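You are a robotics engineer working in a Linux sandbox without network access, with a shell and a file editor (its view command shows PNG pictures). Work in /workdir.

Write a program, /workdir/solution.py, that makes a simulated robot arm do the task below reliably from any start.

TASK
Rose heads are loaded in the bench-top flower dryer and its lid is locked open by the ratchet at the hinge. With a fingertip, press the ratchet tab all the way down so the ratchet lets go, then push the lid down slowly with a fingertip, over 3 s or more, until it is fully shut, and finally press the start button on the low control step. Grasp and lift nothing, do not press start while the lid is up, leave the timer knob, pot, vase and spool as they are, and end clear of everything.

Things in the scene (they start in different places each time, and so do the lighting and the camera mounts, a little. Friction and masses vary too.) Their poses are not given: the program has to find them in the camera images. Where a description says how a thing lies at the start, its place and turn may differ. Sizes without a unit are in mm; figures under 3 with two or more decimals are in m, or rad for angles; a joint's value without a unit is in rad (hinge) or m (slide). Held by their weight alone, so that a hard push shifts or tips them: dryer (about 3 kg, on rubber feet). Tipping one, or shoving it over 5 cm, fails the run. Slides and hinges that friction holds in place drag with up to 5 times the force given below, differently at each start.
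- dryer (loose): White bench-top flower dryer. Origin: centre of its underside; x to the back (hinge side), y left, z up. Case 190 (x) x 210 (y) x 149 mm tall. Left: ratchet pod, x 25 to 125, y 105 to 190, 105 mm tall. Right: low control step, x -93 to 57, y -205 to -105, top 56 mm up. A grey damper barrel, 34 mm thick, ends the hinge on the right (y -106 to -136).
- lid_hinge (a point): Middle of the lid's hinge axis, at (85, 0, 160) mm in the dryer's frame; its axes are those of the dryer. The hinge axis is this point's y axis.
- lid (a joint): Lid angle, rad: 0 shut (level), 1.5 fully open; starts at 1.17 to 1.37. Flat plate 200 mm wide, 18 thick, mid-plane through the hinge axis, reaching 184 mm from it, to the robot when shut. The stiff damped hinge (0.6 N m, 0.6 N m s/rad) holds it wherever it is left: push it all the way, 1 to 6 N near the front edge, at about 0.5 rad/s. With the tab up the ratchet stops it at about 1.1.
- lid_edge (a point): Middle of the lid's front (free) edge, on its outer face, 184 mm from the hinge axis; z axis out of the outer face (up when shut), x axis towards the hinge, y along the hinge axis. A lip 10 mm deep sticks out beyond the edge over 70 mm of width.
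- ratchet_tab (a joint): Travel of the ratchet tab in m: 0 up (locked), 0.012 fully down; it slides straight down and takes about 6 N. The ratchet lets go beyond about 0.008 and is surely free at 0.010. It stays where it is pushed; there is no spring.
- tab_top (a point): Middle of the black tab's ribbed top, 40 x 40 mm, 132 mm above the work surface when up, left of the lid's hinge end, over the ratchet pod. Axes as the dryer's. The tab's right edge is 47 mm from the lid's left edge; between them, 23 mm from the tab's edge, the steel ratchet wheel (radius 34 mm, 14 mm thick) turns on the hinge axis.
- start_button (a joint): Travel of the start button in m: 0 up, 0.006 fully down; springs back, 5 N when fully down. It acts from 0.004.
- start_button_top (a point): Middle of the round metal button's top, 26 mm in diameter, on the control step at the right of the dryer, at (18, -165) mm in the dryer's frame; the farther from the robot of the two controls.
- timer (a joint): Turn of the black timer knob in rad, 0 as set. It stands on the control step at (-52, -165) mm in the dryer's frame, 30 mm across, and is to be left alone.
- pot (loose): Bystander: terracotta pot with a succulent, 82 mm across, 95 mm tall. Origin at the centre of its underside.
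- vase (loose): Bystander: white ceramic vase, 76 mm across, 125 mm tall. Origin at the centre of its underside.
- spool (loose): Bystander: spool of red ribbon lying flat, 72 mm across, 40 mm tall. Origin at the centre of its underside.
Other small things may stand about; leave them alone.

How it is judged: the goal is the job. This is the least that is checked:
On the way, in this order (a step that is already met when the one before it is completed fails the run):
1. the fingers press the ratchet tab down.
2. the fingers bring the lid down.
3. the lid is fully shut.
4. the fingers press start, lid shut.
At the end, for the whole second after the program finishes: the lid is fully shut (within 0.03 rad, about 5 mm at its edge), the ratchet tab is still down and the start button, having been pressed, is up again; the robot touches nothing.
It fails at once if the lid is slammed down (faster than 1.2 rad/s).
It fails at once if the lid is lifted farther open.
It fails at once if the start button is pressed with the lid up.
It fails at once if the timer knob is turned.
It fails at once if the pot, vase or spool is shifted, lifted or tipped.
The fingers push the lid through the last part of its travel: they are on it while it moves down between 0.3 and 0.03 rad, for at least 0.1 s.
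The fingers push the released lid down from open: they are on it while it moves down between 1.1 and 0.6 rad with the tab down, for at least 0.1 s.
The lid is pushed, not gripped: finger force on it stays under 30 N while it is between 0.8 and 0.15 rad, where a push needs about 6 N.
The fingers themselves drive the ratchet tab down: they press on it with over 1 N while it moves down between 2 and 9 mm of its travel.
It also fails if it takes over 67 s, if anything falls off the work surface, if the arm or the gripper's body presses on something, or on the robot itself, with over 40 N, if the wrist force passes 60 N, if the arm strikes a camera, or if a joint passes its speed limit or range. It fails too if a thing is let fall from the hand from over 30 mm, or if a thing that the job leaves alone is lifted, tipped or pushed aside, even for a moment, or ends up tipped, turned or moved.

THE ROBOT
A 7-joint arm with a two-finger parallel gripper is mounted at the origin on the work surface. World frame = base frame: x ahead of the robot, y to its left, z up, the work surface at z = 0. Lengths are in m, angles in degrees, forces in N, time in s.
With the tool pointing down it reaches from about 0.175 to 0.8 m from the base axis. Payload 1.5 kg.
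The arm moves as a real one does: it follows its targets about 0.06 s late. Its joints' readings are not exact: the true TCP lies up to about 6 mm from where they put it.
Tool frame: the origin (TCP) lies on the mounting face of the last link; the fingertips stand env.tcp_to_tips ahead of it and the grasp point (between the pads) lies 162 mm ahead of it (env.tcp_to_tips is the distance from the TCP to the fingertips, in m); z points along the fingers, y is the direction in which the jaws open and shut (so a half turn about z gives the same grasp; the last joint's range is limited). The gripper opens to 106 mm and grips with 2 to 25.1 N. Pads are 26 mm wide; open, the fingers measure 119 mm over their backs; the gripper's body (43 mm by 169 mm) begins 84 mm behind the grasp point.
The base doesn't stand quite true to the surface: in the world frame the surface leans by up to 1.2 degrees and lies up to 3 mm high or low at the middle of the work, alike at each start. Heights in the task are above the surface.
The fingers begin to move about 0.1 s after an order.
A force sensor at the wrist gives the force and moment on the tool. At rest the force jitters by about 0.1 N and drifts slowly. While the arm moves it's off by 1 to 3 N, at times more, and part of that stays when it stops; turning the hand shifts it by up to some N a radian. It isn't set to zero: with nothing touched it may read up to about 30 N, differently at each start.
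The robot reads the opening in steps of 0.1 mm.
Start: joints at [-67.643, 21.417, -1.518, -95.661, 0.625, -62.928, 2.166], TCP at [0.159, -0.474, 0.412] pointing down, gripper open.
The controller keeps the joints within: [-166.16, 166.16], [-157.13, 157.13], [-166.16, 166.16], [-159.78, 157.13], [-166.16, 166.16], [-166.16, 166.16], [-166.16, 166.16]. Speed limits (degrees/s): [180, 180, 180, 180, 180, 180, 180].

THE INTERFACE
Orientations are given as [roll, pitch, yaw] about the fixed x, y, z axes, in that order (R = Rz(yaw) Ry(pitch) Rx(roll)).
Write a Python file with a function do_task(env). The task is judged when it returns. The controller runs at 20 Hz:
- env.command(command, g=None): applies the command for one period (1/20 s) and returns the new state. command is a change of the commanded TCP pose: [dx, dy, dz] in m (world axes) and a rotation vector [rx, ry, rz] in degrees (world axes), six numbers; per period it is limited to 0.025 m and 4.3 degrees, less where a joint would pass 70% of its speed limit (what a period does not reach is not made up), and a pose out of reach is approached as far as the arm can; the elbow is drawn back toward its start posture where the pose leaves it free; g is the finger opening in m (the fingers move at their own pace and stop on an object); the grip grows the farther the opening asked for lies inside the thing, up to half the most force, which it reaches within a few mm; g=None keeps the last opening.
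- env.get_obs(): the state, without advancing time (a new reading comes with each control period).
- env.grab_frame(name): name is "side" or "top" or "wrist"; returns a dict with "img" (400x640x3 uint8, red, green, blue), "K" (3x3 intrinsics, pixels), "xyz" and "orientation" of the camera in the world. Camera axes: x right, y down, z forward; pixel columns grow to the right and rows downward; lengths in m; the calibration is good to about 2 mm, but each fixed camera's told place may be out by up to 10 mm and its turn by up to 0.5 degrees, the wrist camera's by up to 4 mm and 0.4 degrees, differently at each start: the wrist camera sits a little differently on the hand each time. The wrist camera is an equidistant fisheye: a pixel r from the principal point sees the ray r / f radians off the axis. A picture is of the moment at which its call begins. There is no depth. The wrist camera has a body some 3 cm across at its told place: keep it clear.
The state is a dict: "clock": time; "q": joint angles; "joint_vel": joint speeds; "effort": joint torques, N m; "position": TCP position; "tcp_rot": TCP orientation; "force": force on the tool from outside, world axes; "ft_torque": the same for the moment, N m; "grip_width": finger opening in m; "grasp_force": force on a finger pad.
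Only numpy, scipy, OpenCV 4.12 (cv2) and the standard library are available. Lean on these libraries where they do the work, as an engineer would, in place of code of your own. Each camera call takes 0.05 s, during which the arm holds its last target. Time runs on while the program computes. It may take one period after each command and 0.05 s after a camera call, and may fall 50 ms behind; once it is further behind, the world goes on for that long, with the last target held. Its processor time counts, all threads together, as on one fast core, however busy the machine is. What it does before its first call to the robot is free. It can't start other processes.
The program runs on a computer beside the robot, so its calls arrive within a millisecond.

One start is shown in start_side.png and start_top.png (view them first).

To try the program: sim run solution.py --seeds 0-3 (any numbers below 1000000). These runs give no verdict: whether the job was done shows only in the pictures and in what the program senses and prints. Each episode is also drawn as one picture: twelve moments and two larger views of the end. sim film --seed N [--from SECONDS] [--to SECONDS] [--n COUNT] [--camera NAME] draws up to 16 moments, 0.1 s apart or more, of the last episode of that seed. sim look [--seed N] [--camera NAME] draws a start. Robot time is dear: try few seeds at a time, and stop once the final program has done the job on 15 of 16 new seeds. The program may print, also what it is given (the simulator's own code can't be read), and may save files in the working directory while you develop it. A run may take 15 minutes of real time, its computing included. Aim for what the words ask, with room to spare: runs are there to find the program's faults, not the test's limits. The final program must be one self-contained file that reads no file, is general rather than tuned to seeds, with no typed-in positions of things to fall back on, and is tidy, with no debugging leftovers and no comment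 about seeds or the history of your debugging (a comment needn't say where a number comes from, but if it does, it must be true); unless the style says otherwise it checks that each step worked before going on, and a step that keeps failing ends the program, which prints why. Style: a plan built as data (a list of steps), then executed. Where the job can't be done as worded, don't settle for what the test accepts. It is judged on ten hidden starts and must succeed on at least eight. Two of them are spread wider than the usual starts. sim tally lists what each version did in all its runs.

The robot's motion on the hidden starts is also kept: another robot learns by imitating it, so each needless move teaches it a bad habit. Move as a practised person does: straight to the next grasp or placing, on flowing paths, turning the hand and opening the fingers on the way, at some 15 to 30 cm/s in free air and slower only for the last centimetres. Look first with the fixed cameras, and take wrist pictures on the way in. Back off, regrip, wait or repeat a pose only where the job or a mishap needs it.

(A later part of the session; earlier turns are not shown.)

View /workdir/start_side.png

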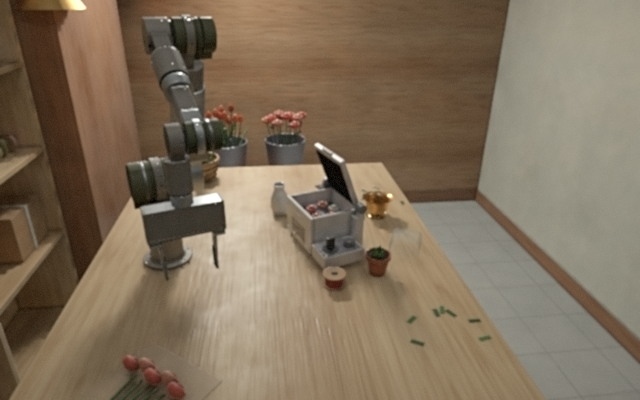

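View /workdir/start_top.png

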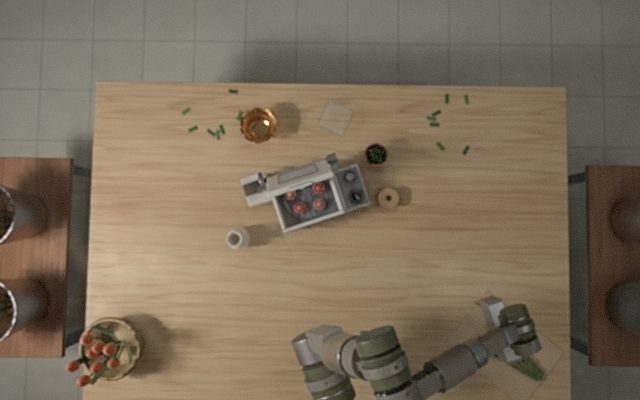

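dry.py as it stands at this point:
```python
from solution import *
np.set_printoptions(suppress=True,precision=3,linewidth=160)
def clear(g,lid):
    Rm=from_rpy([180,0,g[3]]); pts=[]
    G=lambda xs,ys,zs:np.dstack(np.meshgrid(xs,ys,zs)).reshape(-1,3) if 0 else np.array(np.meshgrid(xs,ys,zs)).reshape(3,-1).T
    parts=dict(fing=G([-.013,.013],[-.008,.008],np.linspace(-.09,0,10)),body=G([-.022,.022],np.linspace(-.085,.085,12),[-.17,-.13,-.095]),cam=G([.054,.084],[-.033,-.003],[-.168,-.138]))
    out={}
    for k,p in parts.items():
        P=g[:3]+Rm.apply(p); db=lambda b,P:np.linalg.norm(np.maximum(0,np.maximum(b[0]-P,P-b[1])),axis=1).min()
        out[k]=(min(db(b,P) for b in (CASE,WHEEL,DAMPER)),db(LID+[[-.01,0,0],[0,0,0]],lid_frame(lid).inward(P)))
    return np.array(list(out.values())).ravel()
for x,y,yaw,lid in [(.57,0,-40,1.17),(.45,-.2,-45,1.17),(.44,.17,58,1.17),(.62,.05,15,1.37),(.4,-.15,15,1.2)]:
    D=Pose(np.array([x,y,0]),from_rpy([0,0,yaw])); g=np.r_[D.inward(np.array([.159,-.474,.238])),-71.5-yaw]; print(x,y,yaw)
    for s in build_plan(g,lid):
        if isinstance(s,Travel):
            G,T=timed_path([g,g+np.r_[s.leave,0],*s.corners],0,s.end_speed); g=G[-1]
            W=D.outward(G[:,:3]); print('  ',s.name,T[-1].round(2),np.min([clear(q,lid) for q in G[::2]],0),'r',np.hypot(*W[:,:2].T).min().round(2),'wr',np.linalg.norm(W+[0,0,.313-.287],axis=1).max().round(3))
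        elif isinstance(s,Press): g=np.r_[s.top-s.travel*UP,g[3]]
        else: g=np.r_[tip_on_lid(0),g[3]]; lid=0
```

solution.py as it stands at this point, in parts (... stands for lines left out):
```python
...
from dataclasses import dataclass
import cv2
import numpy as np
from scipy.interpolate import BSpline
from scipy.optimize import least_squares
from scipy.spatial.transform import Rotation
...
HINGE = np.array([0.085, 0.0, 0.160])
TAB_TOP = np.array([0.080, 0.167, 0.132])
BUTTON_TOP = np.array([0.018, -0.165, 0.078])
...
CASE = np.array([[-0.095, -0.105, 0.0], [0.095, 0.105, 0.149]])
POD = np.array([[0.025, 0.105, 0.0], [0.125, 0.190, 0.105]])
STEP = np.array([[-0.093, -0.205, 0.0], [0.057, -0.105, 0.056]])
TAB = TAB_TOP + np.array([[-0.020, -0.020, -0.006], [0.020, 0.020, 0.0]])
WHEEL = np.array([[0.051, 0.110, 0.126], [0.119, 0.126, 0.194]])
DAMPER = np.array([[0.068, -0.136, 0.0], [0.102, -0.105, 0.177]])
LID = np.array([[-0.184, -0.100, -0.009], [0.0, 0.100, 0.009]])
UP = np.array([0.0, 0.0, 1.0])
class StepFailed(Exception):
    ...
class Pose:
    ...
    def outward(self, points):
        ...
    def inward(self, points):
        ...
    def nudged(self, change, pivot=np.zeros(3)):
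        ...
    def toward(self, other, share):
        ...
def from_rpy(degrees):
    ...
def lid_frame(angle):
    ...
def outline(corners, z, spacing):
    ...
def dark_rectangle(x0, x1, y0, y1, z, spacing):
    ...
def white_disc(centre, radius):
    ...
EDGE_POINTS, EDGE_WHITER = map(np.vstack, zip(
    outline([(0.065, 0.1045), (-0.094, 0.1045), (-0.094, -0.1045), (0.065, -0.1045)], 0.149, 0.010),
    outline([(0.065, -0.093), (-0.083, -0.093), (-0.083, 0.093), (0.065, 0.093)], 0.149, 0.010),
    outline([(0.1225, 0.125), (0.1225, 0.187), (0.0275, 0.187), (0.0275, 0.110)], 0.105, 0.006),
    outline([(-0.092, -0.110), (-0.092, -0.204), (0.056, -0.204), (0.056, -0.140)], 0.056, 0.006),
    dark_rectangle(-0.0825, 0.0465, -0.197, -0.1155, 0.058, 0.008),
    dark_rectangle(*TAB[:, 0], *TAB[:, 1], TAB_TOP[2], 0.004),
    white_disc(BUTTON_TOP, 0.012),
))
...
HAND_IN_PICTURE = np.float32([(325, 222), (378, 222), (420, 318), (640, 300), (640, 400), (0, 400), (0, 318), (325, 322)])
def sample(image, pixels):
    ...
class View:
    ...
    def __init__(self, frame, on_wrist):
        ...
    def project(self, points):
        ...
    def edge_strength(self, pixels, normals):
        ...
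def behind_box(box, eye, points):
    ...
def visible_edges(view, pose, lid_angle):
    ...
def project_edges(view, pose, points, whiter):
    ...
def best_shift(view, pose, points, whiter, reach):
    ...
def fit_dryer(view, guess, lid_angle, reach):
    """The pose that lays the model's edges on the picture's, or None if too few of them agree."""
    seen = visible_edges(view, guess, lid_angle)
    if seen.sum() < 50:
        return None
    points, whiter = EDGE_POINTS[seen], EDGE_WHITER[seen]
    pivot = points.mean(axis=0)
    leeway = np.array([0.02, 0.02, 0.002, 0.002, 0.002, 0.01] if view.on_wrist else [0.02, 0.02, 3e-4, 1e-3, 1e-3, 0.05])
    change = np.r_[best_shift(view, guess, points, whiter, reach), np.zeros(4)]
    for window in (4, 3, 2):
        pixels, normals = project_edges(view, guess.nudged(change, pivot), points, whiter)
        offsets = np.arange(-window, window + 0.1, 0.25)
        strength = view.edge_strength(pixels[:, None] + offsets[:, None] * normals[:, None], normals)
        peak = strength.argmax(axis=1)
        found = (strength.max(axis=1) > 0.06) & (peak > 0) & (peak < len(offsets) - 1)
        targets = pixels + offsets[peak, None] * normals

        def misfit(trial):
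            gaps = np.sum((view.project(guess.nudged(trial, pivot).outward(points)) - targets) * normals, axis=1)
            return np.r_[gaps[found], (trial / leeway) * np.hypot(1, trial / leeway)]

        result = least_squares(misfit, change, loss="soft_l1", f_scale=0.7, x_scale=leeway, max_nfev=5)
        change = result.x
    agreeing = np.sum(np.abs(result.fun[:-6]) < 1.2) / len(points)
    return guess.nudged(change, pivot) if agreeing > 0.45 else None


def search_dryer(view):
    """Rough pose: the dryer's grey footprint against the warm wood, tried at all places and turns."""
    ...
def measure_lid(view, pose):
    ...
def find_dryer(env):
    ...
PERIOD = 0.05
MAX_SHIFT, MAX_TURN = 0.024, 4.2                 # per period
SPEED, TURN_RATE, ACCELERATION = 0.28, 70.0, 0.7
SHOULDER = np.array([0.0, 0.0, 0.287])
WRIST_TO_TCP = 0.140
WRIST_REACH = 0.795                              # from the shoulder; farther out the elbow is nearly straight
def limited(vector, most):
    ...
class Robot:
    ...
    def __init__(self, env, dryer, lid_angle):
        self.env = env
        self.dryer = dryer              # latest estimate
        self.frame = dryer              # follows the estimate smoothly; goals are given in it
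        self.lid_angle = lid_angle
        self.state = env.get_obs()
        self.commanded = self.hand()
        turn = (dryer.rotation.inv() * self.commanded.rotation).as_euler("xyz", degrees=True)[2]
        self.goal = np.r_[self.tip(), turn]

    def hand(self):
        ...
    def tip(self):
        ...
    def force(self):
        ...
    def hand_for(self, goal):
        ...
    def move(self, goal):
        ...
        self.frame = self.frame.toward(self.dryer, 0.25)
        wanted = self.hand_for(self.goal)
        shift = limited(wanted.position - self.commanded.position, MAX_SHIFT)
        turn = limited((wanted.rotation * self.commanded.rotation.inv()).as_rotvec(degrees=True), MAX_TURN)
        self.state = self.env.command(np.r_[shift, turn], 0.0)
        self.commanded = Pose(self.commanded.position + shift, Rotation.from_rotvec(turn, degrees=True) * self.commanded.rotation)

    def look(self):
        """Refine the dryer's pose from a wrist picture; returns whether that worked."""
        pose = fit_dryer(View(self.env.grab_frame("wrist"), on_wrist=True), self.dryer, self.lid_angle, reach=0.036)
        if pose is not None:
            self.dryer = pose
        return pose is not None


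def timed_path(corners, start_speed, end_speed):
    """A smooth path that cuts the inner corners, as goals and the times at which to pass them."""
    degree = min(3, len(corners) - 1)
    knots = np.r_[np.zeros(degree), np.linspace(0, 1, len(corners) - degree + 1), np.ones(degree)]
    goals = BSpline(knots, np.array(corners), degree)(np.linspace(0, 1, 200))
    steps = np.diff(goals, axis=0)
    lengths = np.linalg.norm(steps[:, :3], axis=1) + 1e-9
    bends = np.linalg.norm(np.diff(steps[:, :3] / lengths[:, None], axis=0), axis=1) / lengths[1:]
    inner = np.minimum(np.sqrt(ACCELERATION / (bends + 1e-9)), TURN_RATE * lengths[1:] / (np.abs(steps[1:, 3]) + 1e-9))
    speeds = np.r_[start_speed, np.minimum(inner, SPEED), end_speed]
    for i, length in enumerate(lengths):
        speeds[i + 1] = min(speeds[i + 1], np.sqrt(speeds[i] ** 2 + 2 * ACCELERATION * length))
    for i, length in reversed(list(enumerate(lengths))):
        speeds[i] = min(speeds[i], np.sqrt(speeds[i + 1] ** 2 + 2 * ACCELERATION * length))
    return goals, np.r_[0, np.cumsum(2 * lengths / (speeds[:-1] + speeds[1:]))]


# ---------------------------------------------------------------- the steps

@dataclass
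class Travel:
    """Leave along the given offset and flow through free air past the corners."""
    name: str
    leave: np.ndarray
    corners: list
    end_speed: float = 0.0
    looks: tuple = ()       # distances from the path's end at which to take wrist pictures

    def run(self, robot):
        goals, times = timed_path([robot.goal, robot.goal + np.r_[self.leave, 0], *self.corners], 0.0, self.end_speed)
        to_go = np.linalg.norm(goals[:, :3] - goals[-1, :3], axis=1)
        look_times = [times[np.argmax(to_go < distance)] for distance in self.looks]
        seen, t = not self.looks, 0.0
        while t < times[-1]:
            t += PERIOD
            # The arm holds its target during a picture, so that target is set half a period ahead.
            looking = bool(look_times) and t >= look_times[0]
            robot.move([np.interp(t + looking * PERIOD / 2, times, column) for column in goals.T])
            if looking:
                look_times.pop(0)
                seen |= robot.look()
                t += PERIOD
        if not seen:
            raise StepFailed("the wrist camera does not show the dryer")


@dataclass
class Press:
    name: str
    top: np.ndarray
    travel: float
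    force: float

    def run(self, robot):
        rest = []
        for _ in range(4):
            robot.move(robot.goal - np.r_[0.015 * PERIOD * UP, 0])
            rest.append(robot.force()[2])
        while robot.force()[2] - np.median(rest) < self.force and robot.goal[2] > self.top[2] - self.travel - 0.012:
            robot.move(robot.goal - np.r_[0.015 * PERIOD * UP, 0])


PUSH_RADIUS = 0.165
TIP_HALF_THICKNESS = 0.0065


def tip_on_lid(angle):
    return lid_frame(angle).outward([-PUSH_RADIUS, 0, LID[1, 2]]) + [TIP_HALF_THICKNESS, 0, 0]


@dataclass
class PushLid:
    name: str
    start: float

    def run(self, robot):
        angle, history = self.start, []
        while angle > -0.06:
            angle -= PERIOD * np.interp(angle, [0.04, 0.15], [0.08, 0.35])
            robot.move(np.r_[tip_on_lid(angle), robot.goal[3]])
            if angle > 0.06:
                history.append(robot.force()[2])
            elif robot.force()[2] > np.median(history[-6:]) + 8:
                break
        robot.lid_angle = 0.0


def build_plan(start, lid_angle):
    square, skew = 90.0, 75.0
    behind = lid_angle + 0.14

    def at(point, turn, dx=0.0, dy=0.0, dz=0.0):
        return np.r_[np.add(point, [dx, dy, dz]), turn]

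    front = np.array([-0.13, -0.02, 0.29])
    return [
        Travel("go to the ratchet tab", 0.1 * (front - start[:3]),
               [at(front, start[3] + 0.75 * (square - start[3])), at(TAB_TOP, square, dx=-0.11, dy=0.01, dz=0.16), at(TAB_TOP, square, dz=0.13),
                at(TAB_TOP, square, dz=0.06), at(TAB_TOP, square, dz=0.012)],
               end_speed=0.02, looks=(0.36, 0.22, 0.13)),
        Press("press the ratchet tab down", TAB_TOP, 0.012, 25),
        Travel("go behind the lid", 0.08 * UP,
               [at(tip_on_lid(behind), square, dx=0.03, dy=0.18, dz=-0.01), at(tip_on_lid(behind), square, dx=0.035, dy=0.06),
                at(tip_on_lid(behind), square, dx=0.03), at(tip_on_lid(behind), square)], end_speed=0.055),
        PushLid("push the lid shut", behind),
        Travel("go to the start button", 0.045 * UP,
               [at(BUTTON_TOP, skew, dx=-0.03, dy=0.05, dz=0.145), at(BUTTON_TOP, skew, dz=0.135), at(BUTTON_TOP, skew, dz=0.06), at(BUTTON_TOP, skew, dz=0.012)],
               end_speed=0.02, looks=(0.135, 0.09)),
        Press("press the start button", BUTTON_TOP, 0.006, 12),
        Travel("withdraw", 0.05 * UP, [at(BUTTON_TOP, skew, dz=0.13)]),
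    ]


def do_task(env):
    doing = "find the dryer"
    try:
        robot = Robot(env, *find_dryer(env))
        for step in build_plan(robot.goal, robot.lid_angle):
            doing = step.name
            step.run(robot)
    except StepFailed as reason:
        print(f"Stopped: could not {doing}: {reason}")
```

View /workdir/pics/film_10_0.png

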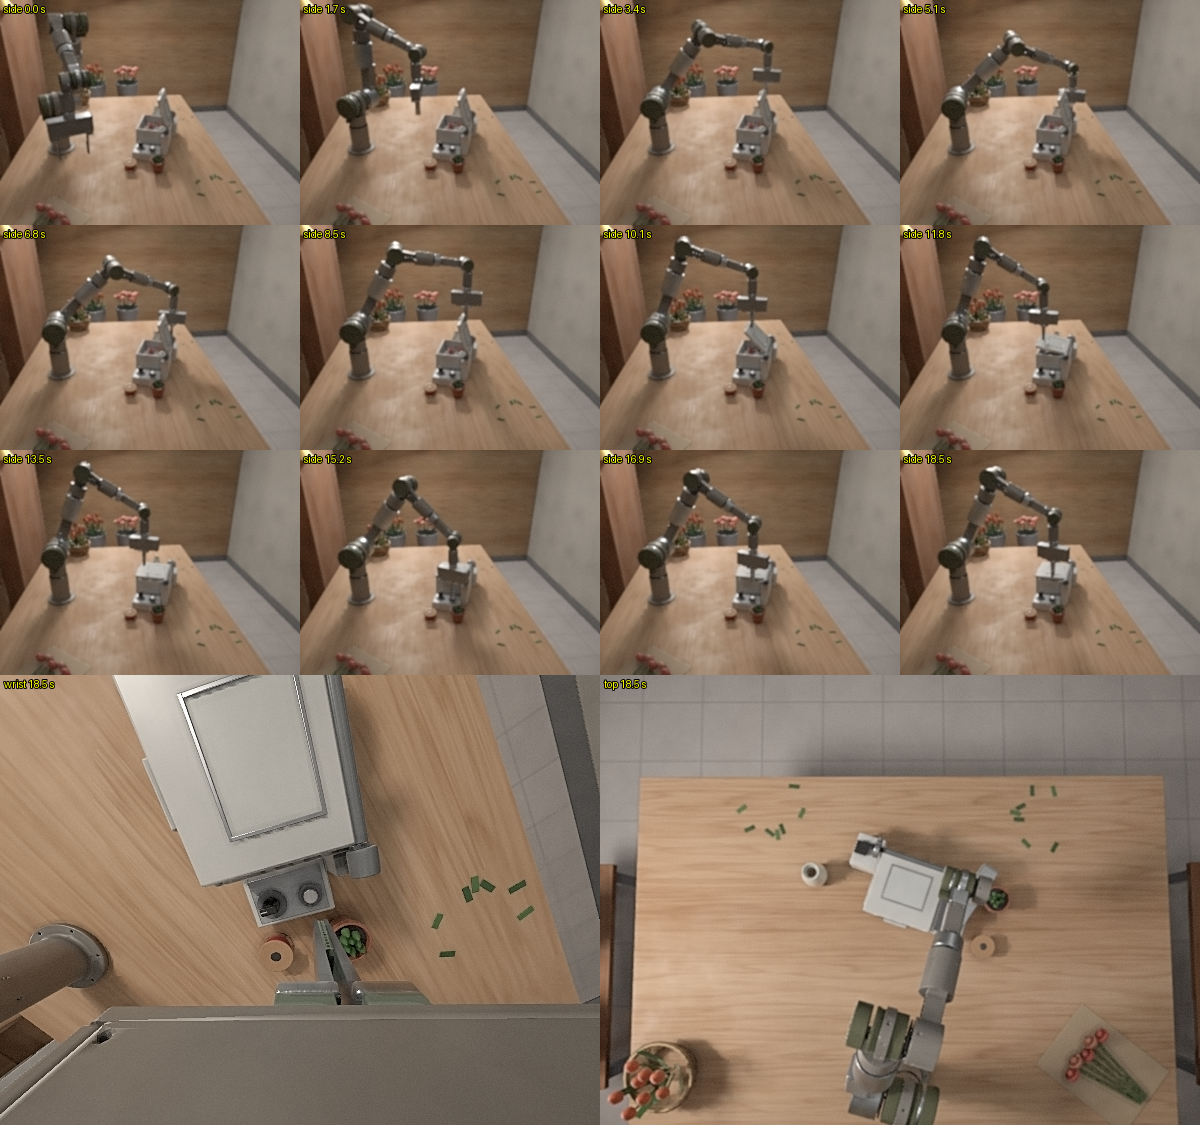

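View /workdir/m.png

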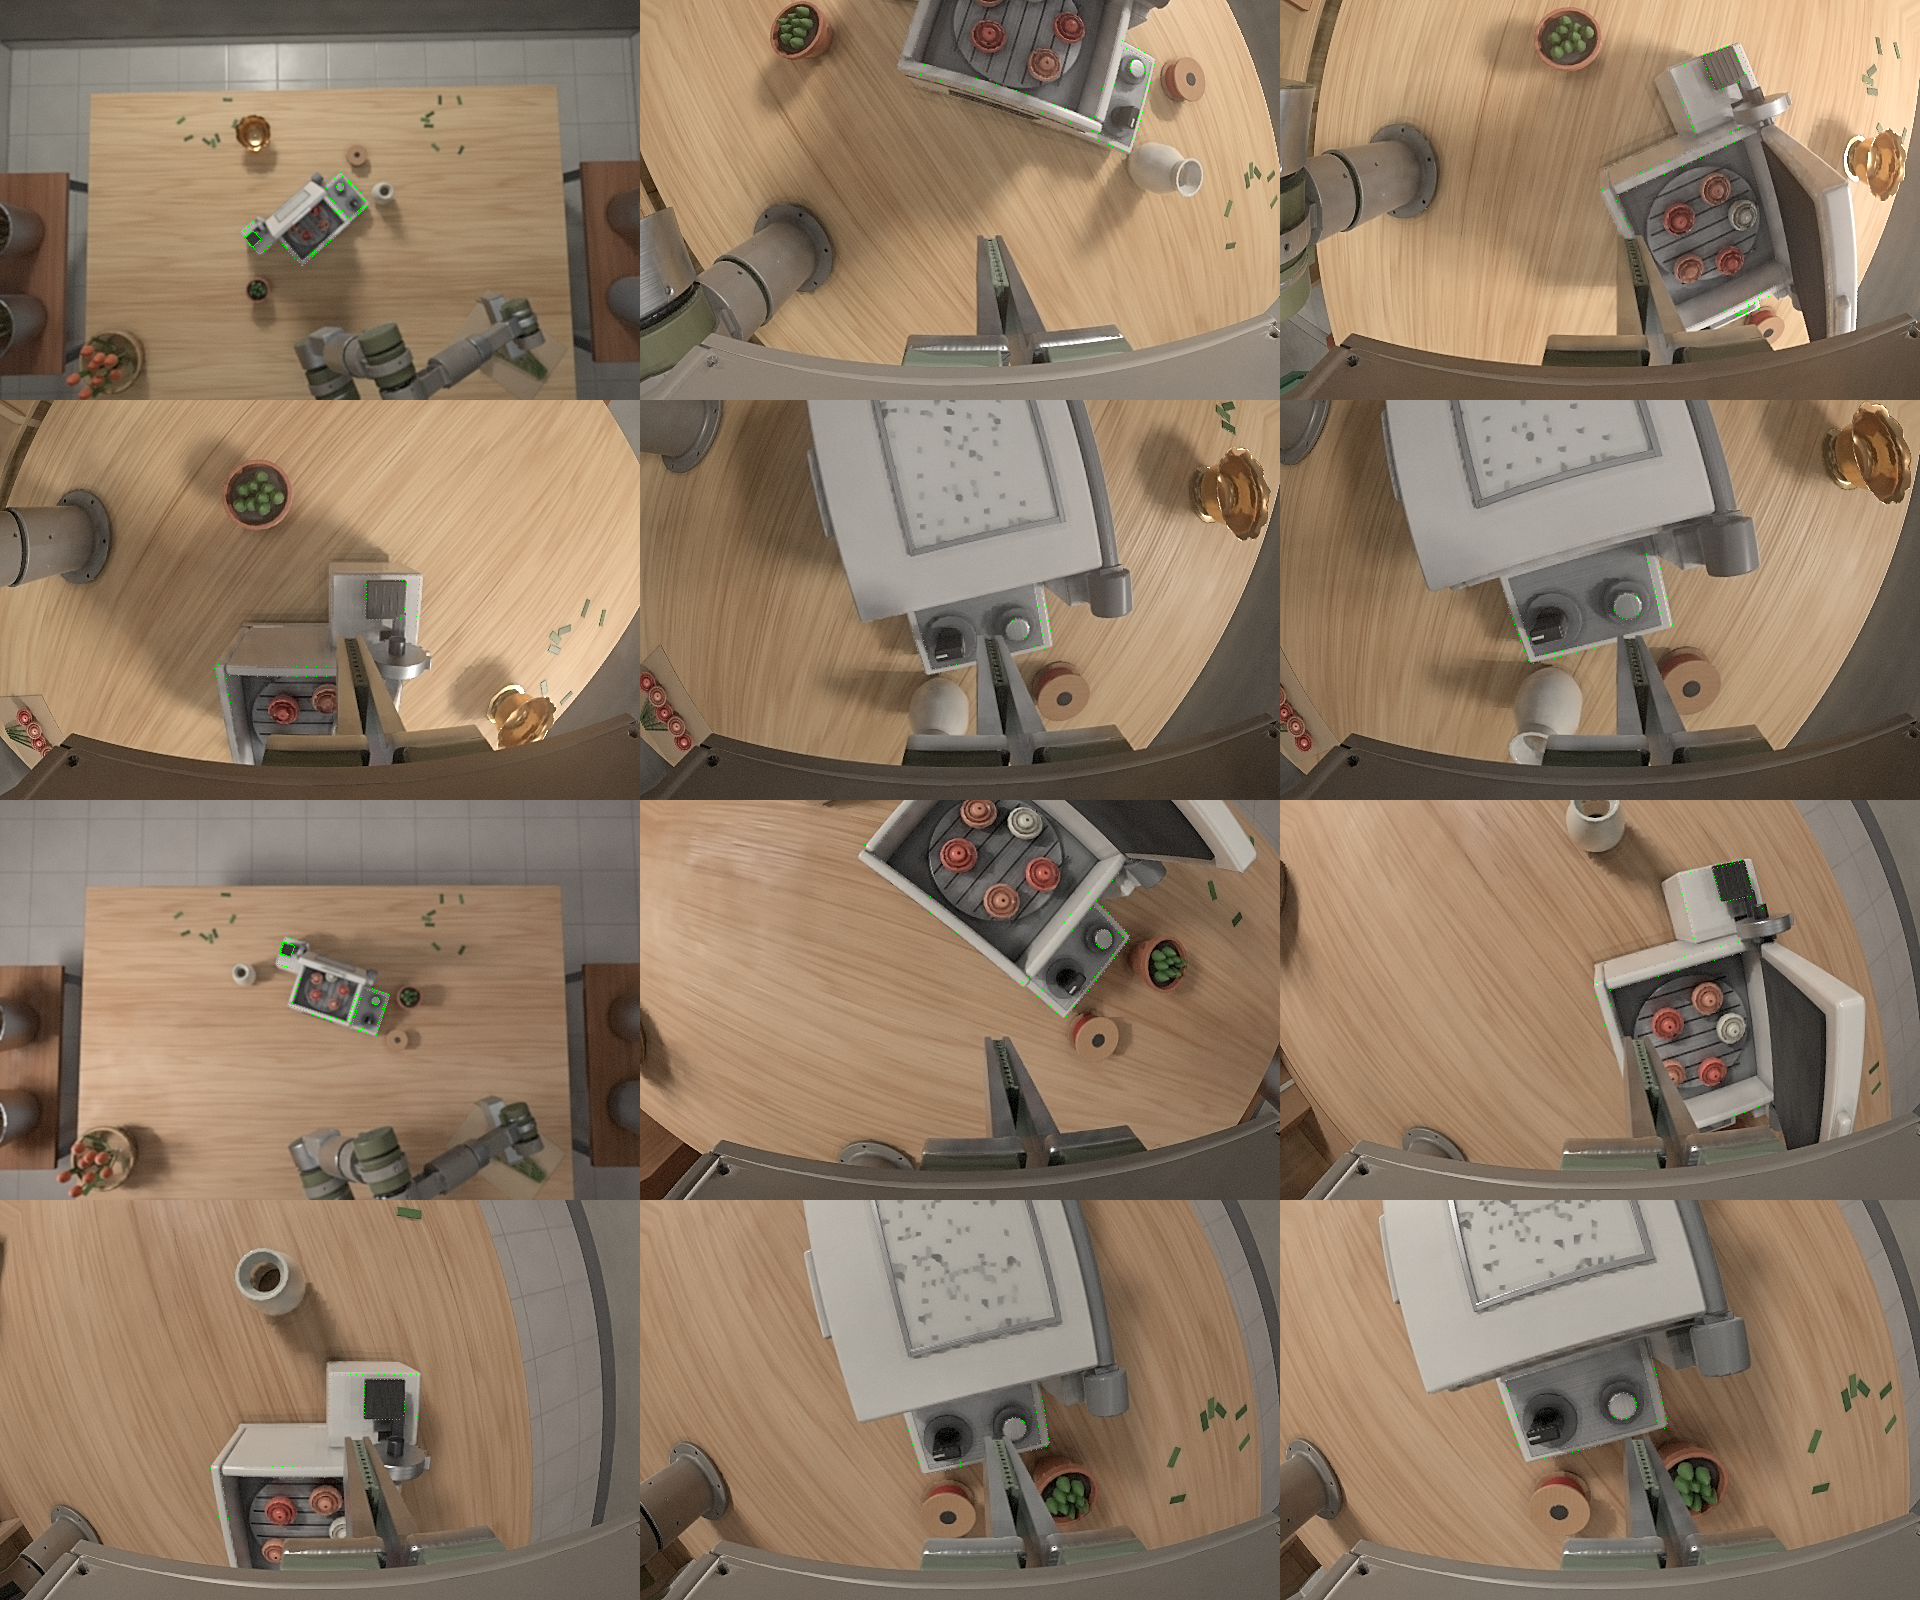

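```bash
cd /workdir; python3 - <<'E'
s=open('solution.py').read()
s=s.replace('''        def misfit(trial):
            gaps''','''        def misfit(correction):
            trial = change + correction * leeway
            gaps''')
s=s.replace('''        result = least_squares(misfit, change, loss="soft_l1", f_scale=0.7, x_scale=leeway, max_nfev=5)
        change = result.x
''','''        result = least_squares(misfit, np.zeros(6), loss="soft_l1", f_scale=0.7, max_nfev=5)
        change = change + result.x * leeway
''')
s=s.replace('''        self.lid_angle = lid_angle
        self.state''','''        self.lid_angle = lid_angle
        self.seen_closely = False
        self.state''')
s=s.replace('''wrist picture; returns whether that worked."""''','''wrist picture, if the model fits it."""''')
s=s.replace('''            self.dryer = pose
        return pose is not None
''','''            self.dryer, self.seen_closely = pose, True
''')
s=s.replace("def timed_path(corners, start_speed, end_speed):","def timed_path(corners, end_speed):").replace("np.r_[start_speed,","np.r_[0.0,").replace("A smooth path that cuts","A smooth path from rest that cuts")
s=s[:s.index('# ---------------------------------------------------------------- the steps')]+'''# ---------------------------------------------------------------- the steps

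PRESS_SPEED = 0.02
PRESS_GAP = 0.010               # a press begins this far above its target
TOUCH_FORCE = 1.2
LID_RATE, LID_CLOSING_RATE = 0.35, 0.10
PUSH_RADIUS = 0.168             # from the hinge to where the fingertip meets the lid
TIP_HALF_THICKNESS = 0.0065


def at_hard_stop(heights, forces):
    """Whether, over the last two periods, the fingertips stood still while the force grew."""
    return len(heights) > 2 and heights[-3] - heights[-1] < 0.0006 and forces[-1] - forces[-3] > 2.5


def tip_on_lid(angle, radius=PUSH_RADIUS):
    """Where the fingertips are when their front edge rests on the lid's outer face."""
    return lid_frame(angle).outward([-radius, 0, LID[1, 2]]) + [TIP_HALF_THICKNESS, 0, 0]


@dataclass
class Travel:
    """Rise by lift, then flow through free air past the corners to the last of them."""
    name: str
    corners: list
    lift: float = 0.0
    end_speed: float = 0.0
    looks: tuple = ()           # distances from the path's end at which to take wrist pictures

    def run(self, robot):
        rise = [robot.goal + np.r_[self.lift * UP, 0]] if self.lift else []
        goals, times = timed_path([robot.goal, *rise, *self.corners], self.end_speed)
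        to_go = np.linalg.norm(goals[:, :3] - goals[-1, :3], axis=1)
        look_times = [times[np.argmax(to_go < distance)] for distance in self.looks]
        t = 0.0
        while t < times[-1]:
            t += PERIOD
            # The arm holds its target during a picture, so that target is set half a period ahead.
            looking = bool(look_times) and t >= look_times[0]
            robot.move([np.interp(t + looking * PERIOD / 2, times, column) for column in goals.T])
            if looking:
                look_times.pop(0)
                robot.look()
                t += PERIOD
                if not look_times and not robot.seen_closely:
                    raise StepFailed("the wrist camera does not show the dryer")
        if np.linalg.norm(robot.tip() - robot.goal[:3]) > 0.015:
            raise StepFailed("the arm did not arrive")


@dataclass
class Press:
    """Press straight down until the part, having moved far enough, meets its end stop."""
    name: str
    top: np.ndarray
    stroke: float
    least_travel: float
    most_force: float

    def run(self, robot):
        touches = []
        if self.attempt(robot, touches):
            return
        turn = robot.goal[3]
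        Travel("rise for another look", [np.r_[self.top + 0.09 * UP, turn]]).run(robot)
        robot.look()
        Travel("come down again", [np.r_[self.top + PRESS_GAP * UP, turn]], end_speed=PRESS_SPEED).run(robot)
        if not self.attempt(robot, touches):
            robot.back_off(0.06 * UP)
            raise StepFailed("twice it did not move through its stroke to a stop")

    def attempt(self, robot, touches):
        """One press. touches holds the height at which each press met the part, which may stay part way down."""
        heights, readings = [], []
        touches.append(-np.inf)
        while True:
            robot.move(robot.goal - np.r_[PRESS_SPEED * PERIOD * UP, 0])
            heights.append(robot.tip()[2])
            readings.append(robot.force()[2])
            forces = np.array(readings) - np.median(readings[:5])
            if forces[-1] < TOUCH_FORCE:
                touches[-1] = -np.inf
            else:
                touches[-1] = max(touches[-1], heights[-1])
            if max(touches) - heights[-1] > self.least_travel and at_hard_stop(heights, forces):
                robot.correct_height(heights[-1] - (self.top[2] - self.stroke))
                return True
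            if forces[-1] > self.most_force or heights[-1] < self.top[2] - self.stroke - 0.009:
                return False


@dataclass
class PushLid:
    """Follow the lid's arc with the fingertips, from just behind it until it rests on the case."""
    name: str
    start_angle: float

    def run(self, robot):
        angle, radius = self.start_angle, PUSH_RADIUS
        heights, readings = [], []
        shut_height = tip_on_lid(0.0)[2]
        while True:
            angle -= PERIOD * np.interp(angle, [0.02, 0.13], [LID_CLOSING_RATE, LID_RATE])
            robot.move(np.r_[tip_on_lid(angle, radius), robot.goal[3]])
            heights.append(robot.tip()[2])
            readings.append(robot.force())
            forces = np.array(readings) - np.median(readings[:3], axis=0)
            if heights[-1] < shut_height + 0.005 and at_hard_stop(heights, forces[:, 2]):
                robot.lid_angle = 0.0
                return
            drag, _, push = lid_frame(angle).rotation.apply(forces[-1], inverse=True)
            if push > 32 or heights[-1] < shut_height - 0.010:
                robot.back_off(lid_frame(angle).rotation.apply(0.04 * UP))
                raise StepFailed("it stopped short of shut" if push > 32 else "the fingers are not on it")
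            # A little drag toward the hinge keeps the dryer on its feet while the lid is steep.
            wanted_drag = -push * np.interp(angle, [0.6, 0.9], [0.0, 0.5])
            radius = np.clip(radius + 5e-5 * (wanted_drag - drag), PUSH_RADIUS - 0.012, PUSH_RADIUS + 0.003)


def build_plan(start_turn, lid_angle):
    """The job as a list of steps, in the dryer's frame."""
    square = 90.0       # the gripper's body lies along the lid's side, with the camera away from it
    skew = 75.0         # at the button, the body clears both the damper and the lid
    behind_angle = lid_angle + 0.14
    behind_lid = tip_on_lid(behind_angle)

    def at(point, turn, dx=0.0, dy=0.0, dz=0.0):
        return np.r_[point + [dx, dy, dz], turn]

    return [
        Travel("go to the ratchet tab",
               [at(HINGE, 0.25 * start_turn + 0.75 * square, dx=-0.215, dy=-0.02, dz=0.13),
                at(TAB_TOP, square, dx=-0.11, dy=0.01, dz=0.16),
                at(TAB_TOP, square, dz=0.13),
                at(TAB_TOP, square, dz=0.06),
                at(TAB_TOP, square, dz=PRESS_GAP)],
               end_speed=PRESS_SPEED, looks=(0.33, 0.22, 0.13)),
        Press("press the ratchet tab down", TAB_TOP, stroke=0.012, least_travel=0.0105, most_force=42),
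        Travel("go behind the lid",
               [at(behind_lid, square, dx=0.03, dy=0.18, dz=-0.01),
                at(behind_lid, square, dx=0.035, dy=0.06),
                at(behind_lid, square, dx=0.03),
                at(behind_lid, square)],
               lift=0.08, end_speed=LID_RATE * PUSH_RADIUS),
        PushLid("push the lid shut", behind_angle),
        Travel("go to the start button",
               [at(BUTTON_TOP, skew, dx=-0.03, dy=0.05, dz=0.145),
                at(BUTTON_TOP, skew, dz=0.135),
                at(BUTTON_TOP, skew, dz=0.06),
                at(BUTTON_TOP, skew, dz=PRESS_GAP)],
               lift=0.045, end_speed=PRESS_SPEED, looks=(0.125, 0.09)),
        Press("press the start button", BUTTON_TOP, stroke=0.006, least_travel=0.003, most_force=22),
        Travel("withdraw", [at(BUTTON_TOP, skew, dz=0.13)]),
    ]


def do_task(env):
    doing = "find the dryer"
    try:
        robot = Robot(env, *find_dryer(env))
        for step in build_plan(robot.goal[3], robot.lid_angle):
            doing = step.name
            step.run(robot)
    except StepFailed as reason:
        print(f"Stopped, could not {doing}: {reason}.")
'''
s=s.replace('''    def look(self):''','''    def back_off(self, offset):
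        for goal in np.linspace(self.goal, self.goal + np.r_[offset, 0], 12):
            self.move(goal)

    def correct_height(self, error):
        """Shift the dryer's estimate to a height found by touch."""
        self.dryer = self.dryer.nudged(np.r_[error * UP, np.zeros(3)])

    def look(self):''')
open('solution.py','w').write(s)
d=open('dry.py').read()
d=d.replace("build_plan(g,lid)","build_plan(g[3],lid)").replace("[g,g+np.r_[s.leave,0],*s.corners],0,s.end_speed","[g,*([g+np.r_[s.lift*UP,0]] if s.lift else []),*s.corners],s.end_speed")
open('dry.py','w').write(d)
E
python3 dry.py | grep -E "tab|^0"
cat > t2.py <<'E'
from solution import *
import pickle,glob
d=pickle.load(open(sorted(glob.glob('data/s_*'))[0],'rb'))['top']; d['xyz']=np.array([.412,.01,1.75]); d['orientation']=[-175.7,.3,-90]
ims=[];r=[]
for f in sorted(glob.glob('lk/*')):
    d['img']=cv2.imread(f)[...,::-1].copy(); v=View(d,False); g=search_dryer(v); p=fit_dryer(v,g,1.2,.02)
    r.append(None if p is None else round(float(measure_lid(v,p)),2)); p=p or g
    im=cv2.resize(d['img'][...,::-1],None,fx=1.5,fy=1.5)
    for q in v.project(p.outward(np.r_[EDGE_POINTS[visible_edges(v,p,1.2)]])): im[int(q[1]*1.5+.75),int(q[0]*1.5+.75)]=(0,255,0) if r[-1] else (0,0,255)
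    c=(v.project(p.outward(np.array([[0,0,.1]])))[0]*1.5).astype(int); ims.append(im[c[1]-100:c[1]+100,c[0]-100:c[0]+100])
print(r); cv2.imwrite('m.png',np.vstack([np.hstack(ims[i:i+10]) for i in range(0,60,10)]))
E
python3 t2.py
```

View /workdir/m.png

```text
0.57 0 -40
   go to the ratchet tab 4.04 [0.028 0.031 0.049 0.039 0.13  0.08 ] r 0.38 wr 0.782
[1.25, 1.22, 1.29, 1.33, 1.2, 1.28, 1.25, 1.22, 1.33, 1.19, 1.32, 1.27, 1.36, 1.34, 1.34, 1.34, 1.27, 1.23, 1.28, 1.18, 1.18, 1.23, 1.18, 1.32, 1.29, 1.16, 1.3, 1.25, 1.14, 1.23, 1.25, 1.17, 1.38, 1.2, 1.25, 1.31, 1.27, 1.21, 1.32, 1.17, 1.19, 1.19, 1.16, 1.23, 1.19, 1.23, 1.32, 1.35, 1.37, 1.35, 1.28, 1.16, 1.32, 1.17, 1.3, 1.2, 1.26, 1.32, 1.34, 1.36]
Traceback (most recent call last):
  File "/workdir/dry.py", line 18, in <module>
    elif isinstance(s,Press): g=np.r_[s.top-s.travel*UP,g[3]]
                                            ^^^^^^^^
AttributeError: 'Press' object has no attribute 'travel'
```

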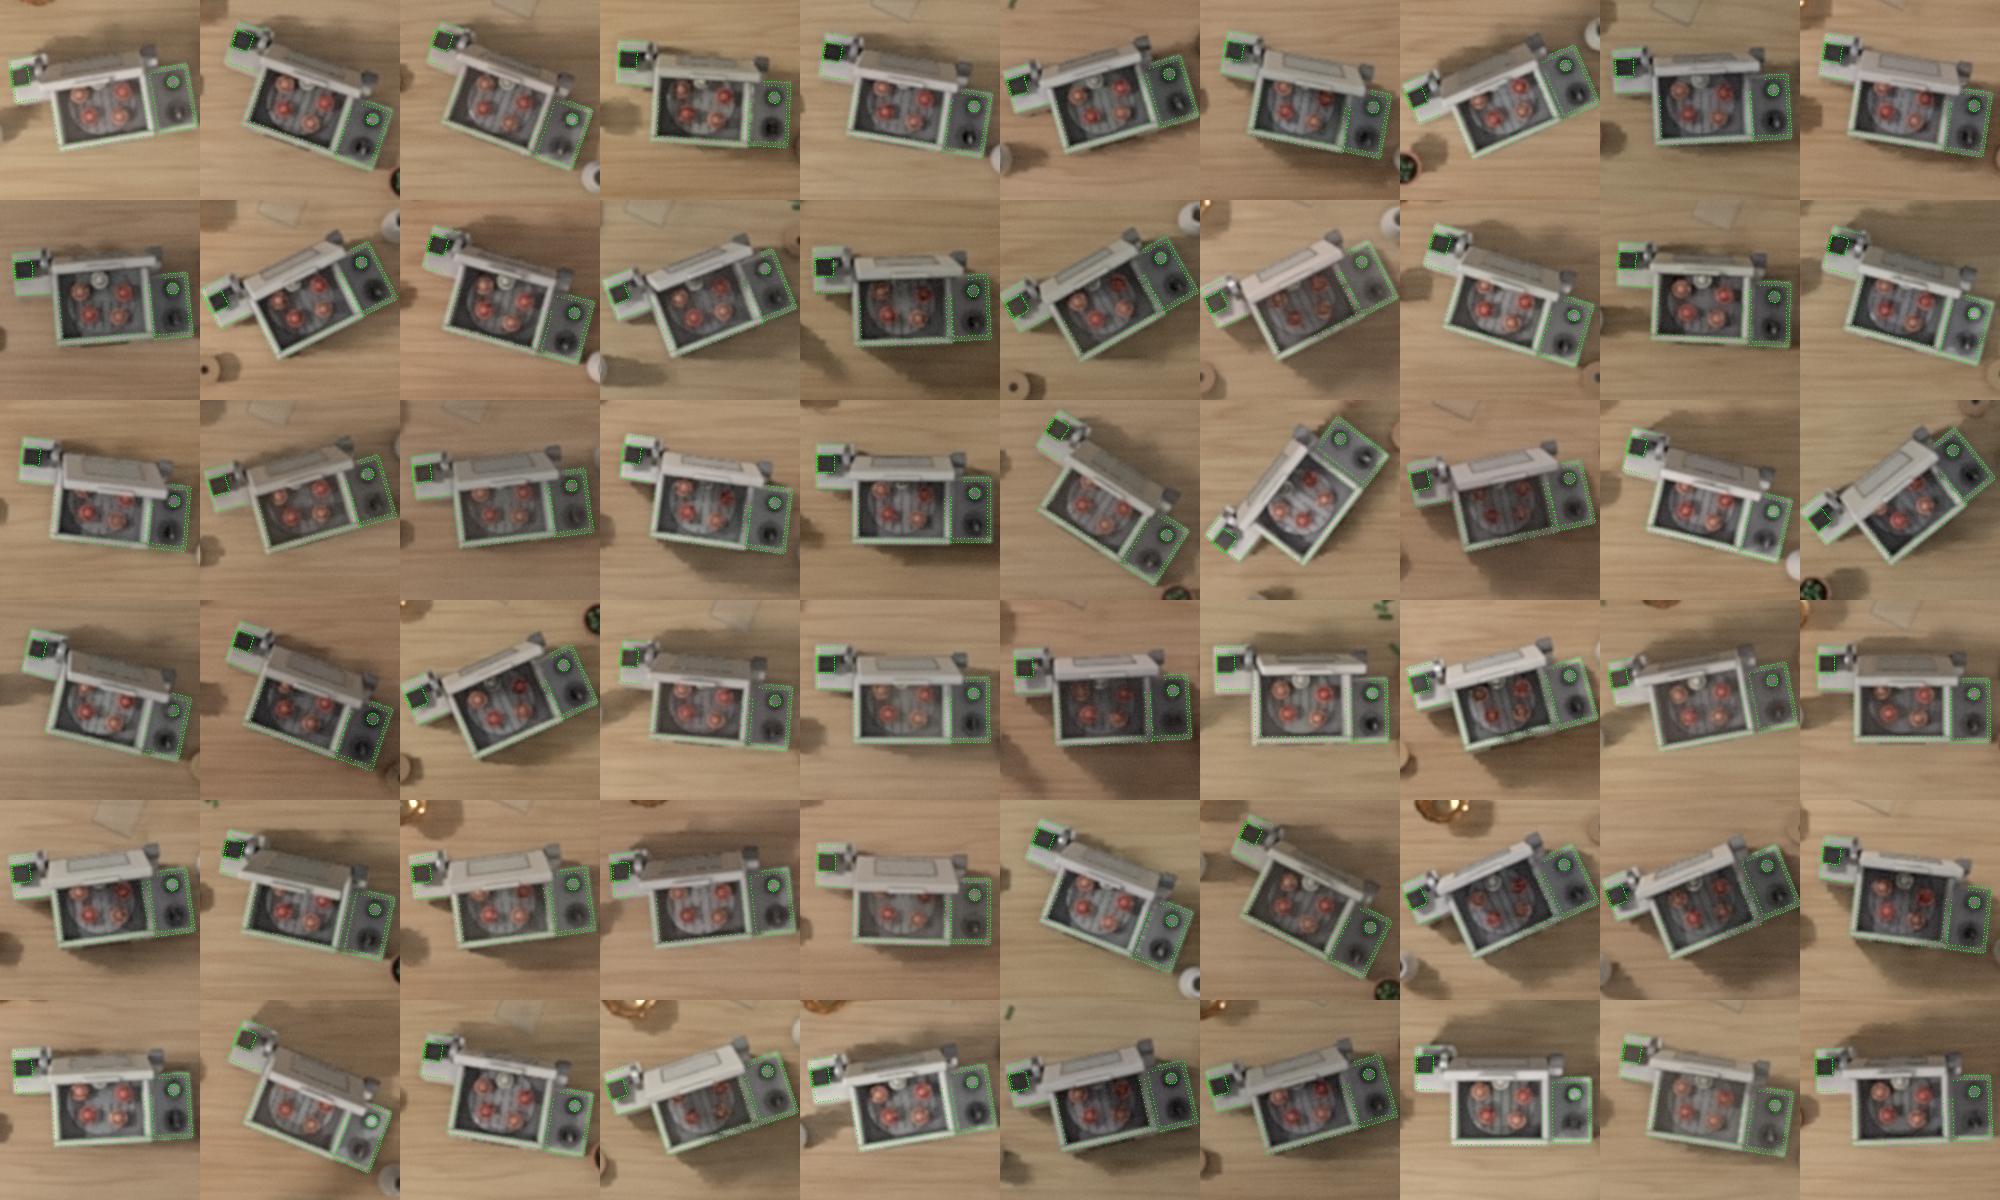

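```bash
cd /workdir; sed -i 's/s.travel/s.stroke/' dry.py; python3 dry.py | grep -E "tab|^0"; mkdir -p old; mv data/r_* old/
python3 - <<'E'
w=open('wrap.txt').read()
w=w.replace("    print('  fit'","    if 0: print('  fit'")
w+='''        rows=_LOG['rows']; f0=np.median([r[4] for r in rows[:5]],0); Q=np.array([r[5] for r in rows])
        print('fits', [None if f[3] is None else round(1e3*float(np.linalg.norm(f[3][0]-f[0]))) for f in _LOG['fits']], 'yaw', Rotation.from_quat(_LOG['fits'][-1][1]).as_euler('xyz',degrees=True).round(1), 'lid', round(_LOG['fits'][1][2],2), 'q4max', Q[:,3].max().round(), '|q|max', abs(Q).max(0).round())
        for nm in ('press the ratchet tab down','press the start button'):
            r=[x for x in rows if x[0]==nm]
            if r:
                z=np.array([x[3][2] for x in r])*1e3; F=np.array([x[4][2] for x in r]); F-=np.median(F[:5]); c=np.flatnonzero(F<1.2)[-1]+1
                c=min(c,len(z)-1); print(nm[10:], 'touch %.1f stop %.1f travel %.1f Fmid %.1f Fend %.1f'%(z[c],z[-1],z[c]-z[-1],np.median(F[c:]),F[-1]))
        r=[x for x in rows if x[0]=='push the lid shut']
        if r:
            F=np.array([x[4] for x in r]); F-=np.median(F[:3],0); N=np.linalg.norm(F,axis=1); c=np.argmax(N>3.5); T=np.array([x[3] for x in r])-[TIP_HALF_THICKNESS,0,0]-HINGE
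            a=np.arctan2(T[:,2],-T[:,0])-0.054; rr=np.hypot(T[:,0],T[:,2])
            print('lid contact %.2f dur %.2f Fmed %.1f Fmax(>0.15) %.1f stopz %.1f maxrate %.2f r %.0f..%.0f'%(a[c],r[-1][1]-r[c][1],np.median(N[c:]),N[a>.15].max(),r[-1][3][2]*1e3,-np.diff(a[c:]).min()*20,rr[c:].min()*1e3,rr[c:].max()*1e3))
        fr=[np.linalg.norm(x[4]-f0) for i,x in enumerate(rows) if x[0][:2] in('go','wi') and (i<6 or rows[i-6][0]==x[0])]; print('free-air Fmax %.1f'%max(fr))
'''
open('wrap.txt','w').write(w)
E
cat solution.py wrap.txt > dev.py; sim run dev.py --seeds 125,126,152,130,137,148
```

```text
0.57 0 -40
   go to the ratchet tab 4.04 [0.028 0.031 0.049 0.039 0.13  0.08 ] r 0.38 wr 0.782
0.45 -0.2 -45
   go to the ratchet tab 3.24 [0.028 0.031 0.049 0.039 0.13  0.069] r 0.39 wr 0.684
0.44 0.17 58
   go to the ratchet tab 4.21 [0.028 0.031 0.049 0.039 0.13  0.111] r 0.31 wr 0.565
0.62 0.05 15
   go to the ratchet tab 3.97 [0.028 0.052 0.049 0.028 0.13  0.121] r 0.4 wr 0.733
0.4 -0.15 15
   go to the ratchet tab 3.6 [0.028 0.035 0.049 0.037 0.13  0.106] r 0.32 wr 0.565
seed 125: ran (16.4 s, 0.1 s of it while the program computed)
  peaks (forces smoothed over 0.04 s; joint_speed as a share of its limit): {'wrist_N': 19.3, 'joint_speed': 0.38}
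  printed:
    data/r_1799217904_41308.pkl
    fits [7, 11, 1, 5, 4, 1] yaw [ -0.1  -0.  -34.4] lid 1.18 q4max -54.0 |q|max [ 68.  48.  29. 116.  18.  87.  63.]
    ratchet tab down touch 130.0 stop 117.9 travel 12.2 Fmid 6.5 Fend 13.2
    start button touch 77.3 stop 71.2 travel 6.1 Fmid 3.8 Fend 16.9
    lid contact 1.16 dur 3.65 Fmed 6.8 Fmax(>0.15) 9.0 stopz 170.2 maxrate 0.44 r 169..170
    free-air Fmax 4.9
seed 126: ran (16.7 s, 0.1 s of it while the program computed)
  peaks (forces smoothed over 0.04 s; joint_speed as a share of its limit): {'wrist_N': 22.36, 'joint_speed': 0.27}
  printed:
    data/r_1799217908_42171.pkl
    fits [3, 3, 4, 2, 4, 2] yaw [-0.  -0.  51.9] lid 1.31 q4max -81.0 |q|max [ 68.  41.  30. 124.  11.  78. 125.]
    ratchet tab down touch 135.7 stop 123.3 travel 12.4 Fmid 9.3 Fend 21.2
    start button touch 79.6 stop 73.9 travel 5.6 Fmid 3.7 Fend 16.1
    lid contact 1.30 dur 4.15 Fmed 6.8 Fmax(>0.15) 8.0 stopz 168.1 maxrate 0.42 r 169..171
    free-air Fmax 6.6
seed 152: ran (17.23 s, 0.08 s of it while the program computed)
  peaks (forces smoothed over 0.04 s; joint_speed as a share of its limit): {'wrist_N': 17.96, 'joint_speed': 0.36}
  printed:
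    data/r_1799217904_41319.pkl
    fits [1, 28, 2, 3, 3, 0] yaw [  0.1  -0.1 -11.3] lid 1.34 q4max -44.0 |q|max [ 68.  50.  32. 116.  21.  93.  76.]
    ratchet tab down touch 130.0 stop 117.7 travel 12.3 Fmid 10.9 Fend 17.2
    start button touch 75.3 stop 69.4 travel 5.9 Fmid 3.0 Fend 13.7
    lid contact 1.33 dur 4.15 Fmed 6.0 Fmax(>0.15) 7.7 stopz 170.1 maxrate 0.36 r 169..170
    free-air Fmax 5.7
seed 130: ran (16.03 s, 0.08 s of it while the program computed)
  peaks (forces smoothed over 0.04 s; joint_speed as a share of its limit): {'wrist_N': 22.42, 'joint_speed': 0.27}
  printed:
    data/r_1799217904_41582.pkl
    fits [5, 17, 5, 6, 7, 1] yaw [  0.   -0.  -12.3] lid 1.24 q4max -78.0 |q|max [ 68.  39.  23. 117.  11.  78. 103.]
    ratchet tab down touch 131.6 stop 119.2 travel 12.4 Fmid 9.8 Fend 20.6
    start button touch 77.4 stop 71.6 travel 5.8 Fmid 3.8 Fend 17.3
    lid contact 1.20 dur 3.80 Fmed 7.5 Fmax(>0.15) 8.7 stopz 169.6 maxrate 0.38 r 169..173
    free-air Fmax 6.3
seed 137: ran (16.48 s, 0.08 s of it while the program computed)
  peaks (forces smoothed over 0.04 s; joint_speed as a share of its limit): {'wrist_N': 19.24, 'joint_speed': 0.26}
  printed:
    data/r_1799217914_40373.pkl
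    fits [3, 17, 3, 2, 1, 1] yaw [ 0.2 -0.  13.2] lid 1.22 q4max -45.0 |q|max [ 68.  50.  33. 113.  20.  93.  96.]
    ratchet tab down touch 134.2 stop 121.9 travel 12.3 Fmid 10.1 Fend 17.8
    start button touch 78.5 stop 72.6 travel 5.8 Fmid 3.4 Fend 11.9
    lid contact 1.22 dur 3.85 Fmed 5.0 Fmax(>0.15) 8.3 stopz 169.4 maxrate 0.43 r 168..170
    free-air Fmax 5.8
seed 148: ran (16.83 s, 0.08 s of it while the program computed)
  peaks (forces smoothed over 0.04 s; joint_speed as a share of its limit): {'wrist_N': 23.75, 'joint_speed': 0.28}
  printed:
    data/r_1799217915_42123.pkl
    fits [2, 6, 1, 1, 1, 1] yaw [ 0.  -0.  20.1] lid 1.36 q4max -79.0 |q|max [ 68.  36.  31. 125.  13.  78. 102.]
    ratchet tab down touch 133.6 stop 121.2 travel 12.4 Fmid 10.2 Fend 22.5
    start button touch 77.4 stop 71.6 travel 5.8 Fmid 4.4 Fend 19.7
    lid contact 1.36 dur 4.30 Fmed 6.4 Fmax(>0.15) 8.2 stopz 168.9 maxrate 0.36 r 168..170
    free-air Fmax 6.6
seed 125 drawn, picture: /workdir/pics/film_16_125.png
seed 126 drawn, picture: /workdir/pics/film_16_126.png
seed 130 drawn, picture: /workdir/pics/film_16_130.png
seed 137 drawn, picture: /workdir/pics/film_16_137.png
seed 148 drawn, picture: /workdir/pics/film_16_148.png
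seed 152 drawn, picture: /workdir/pics/film_16_152.png
6 run
```

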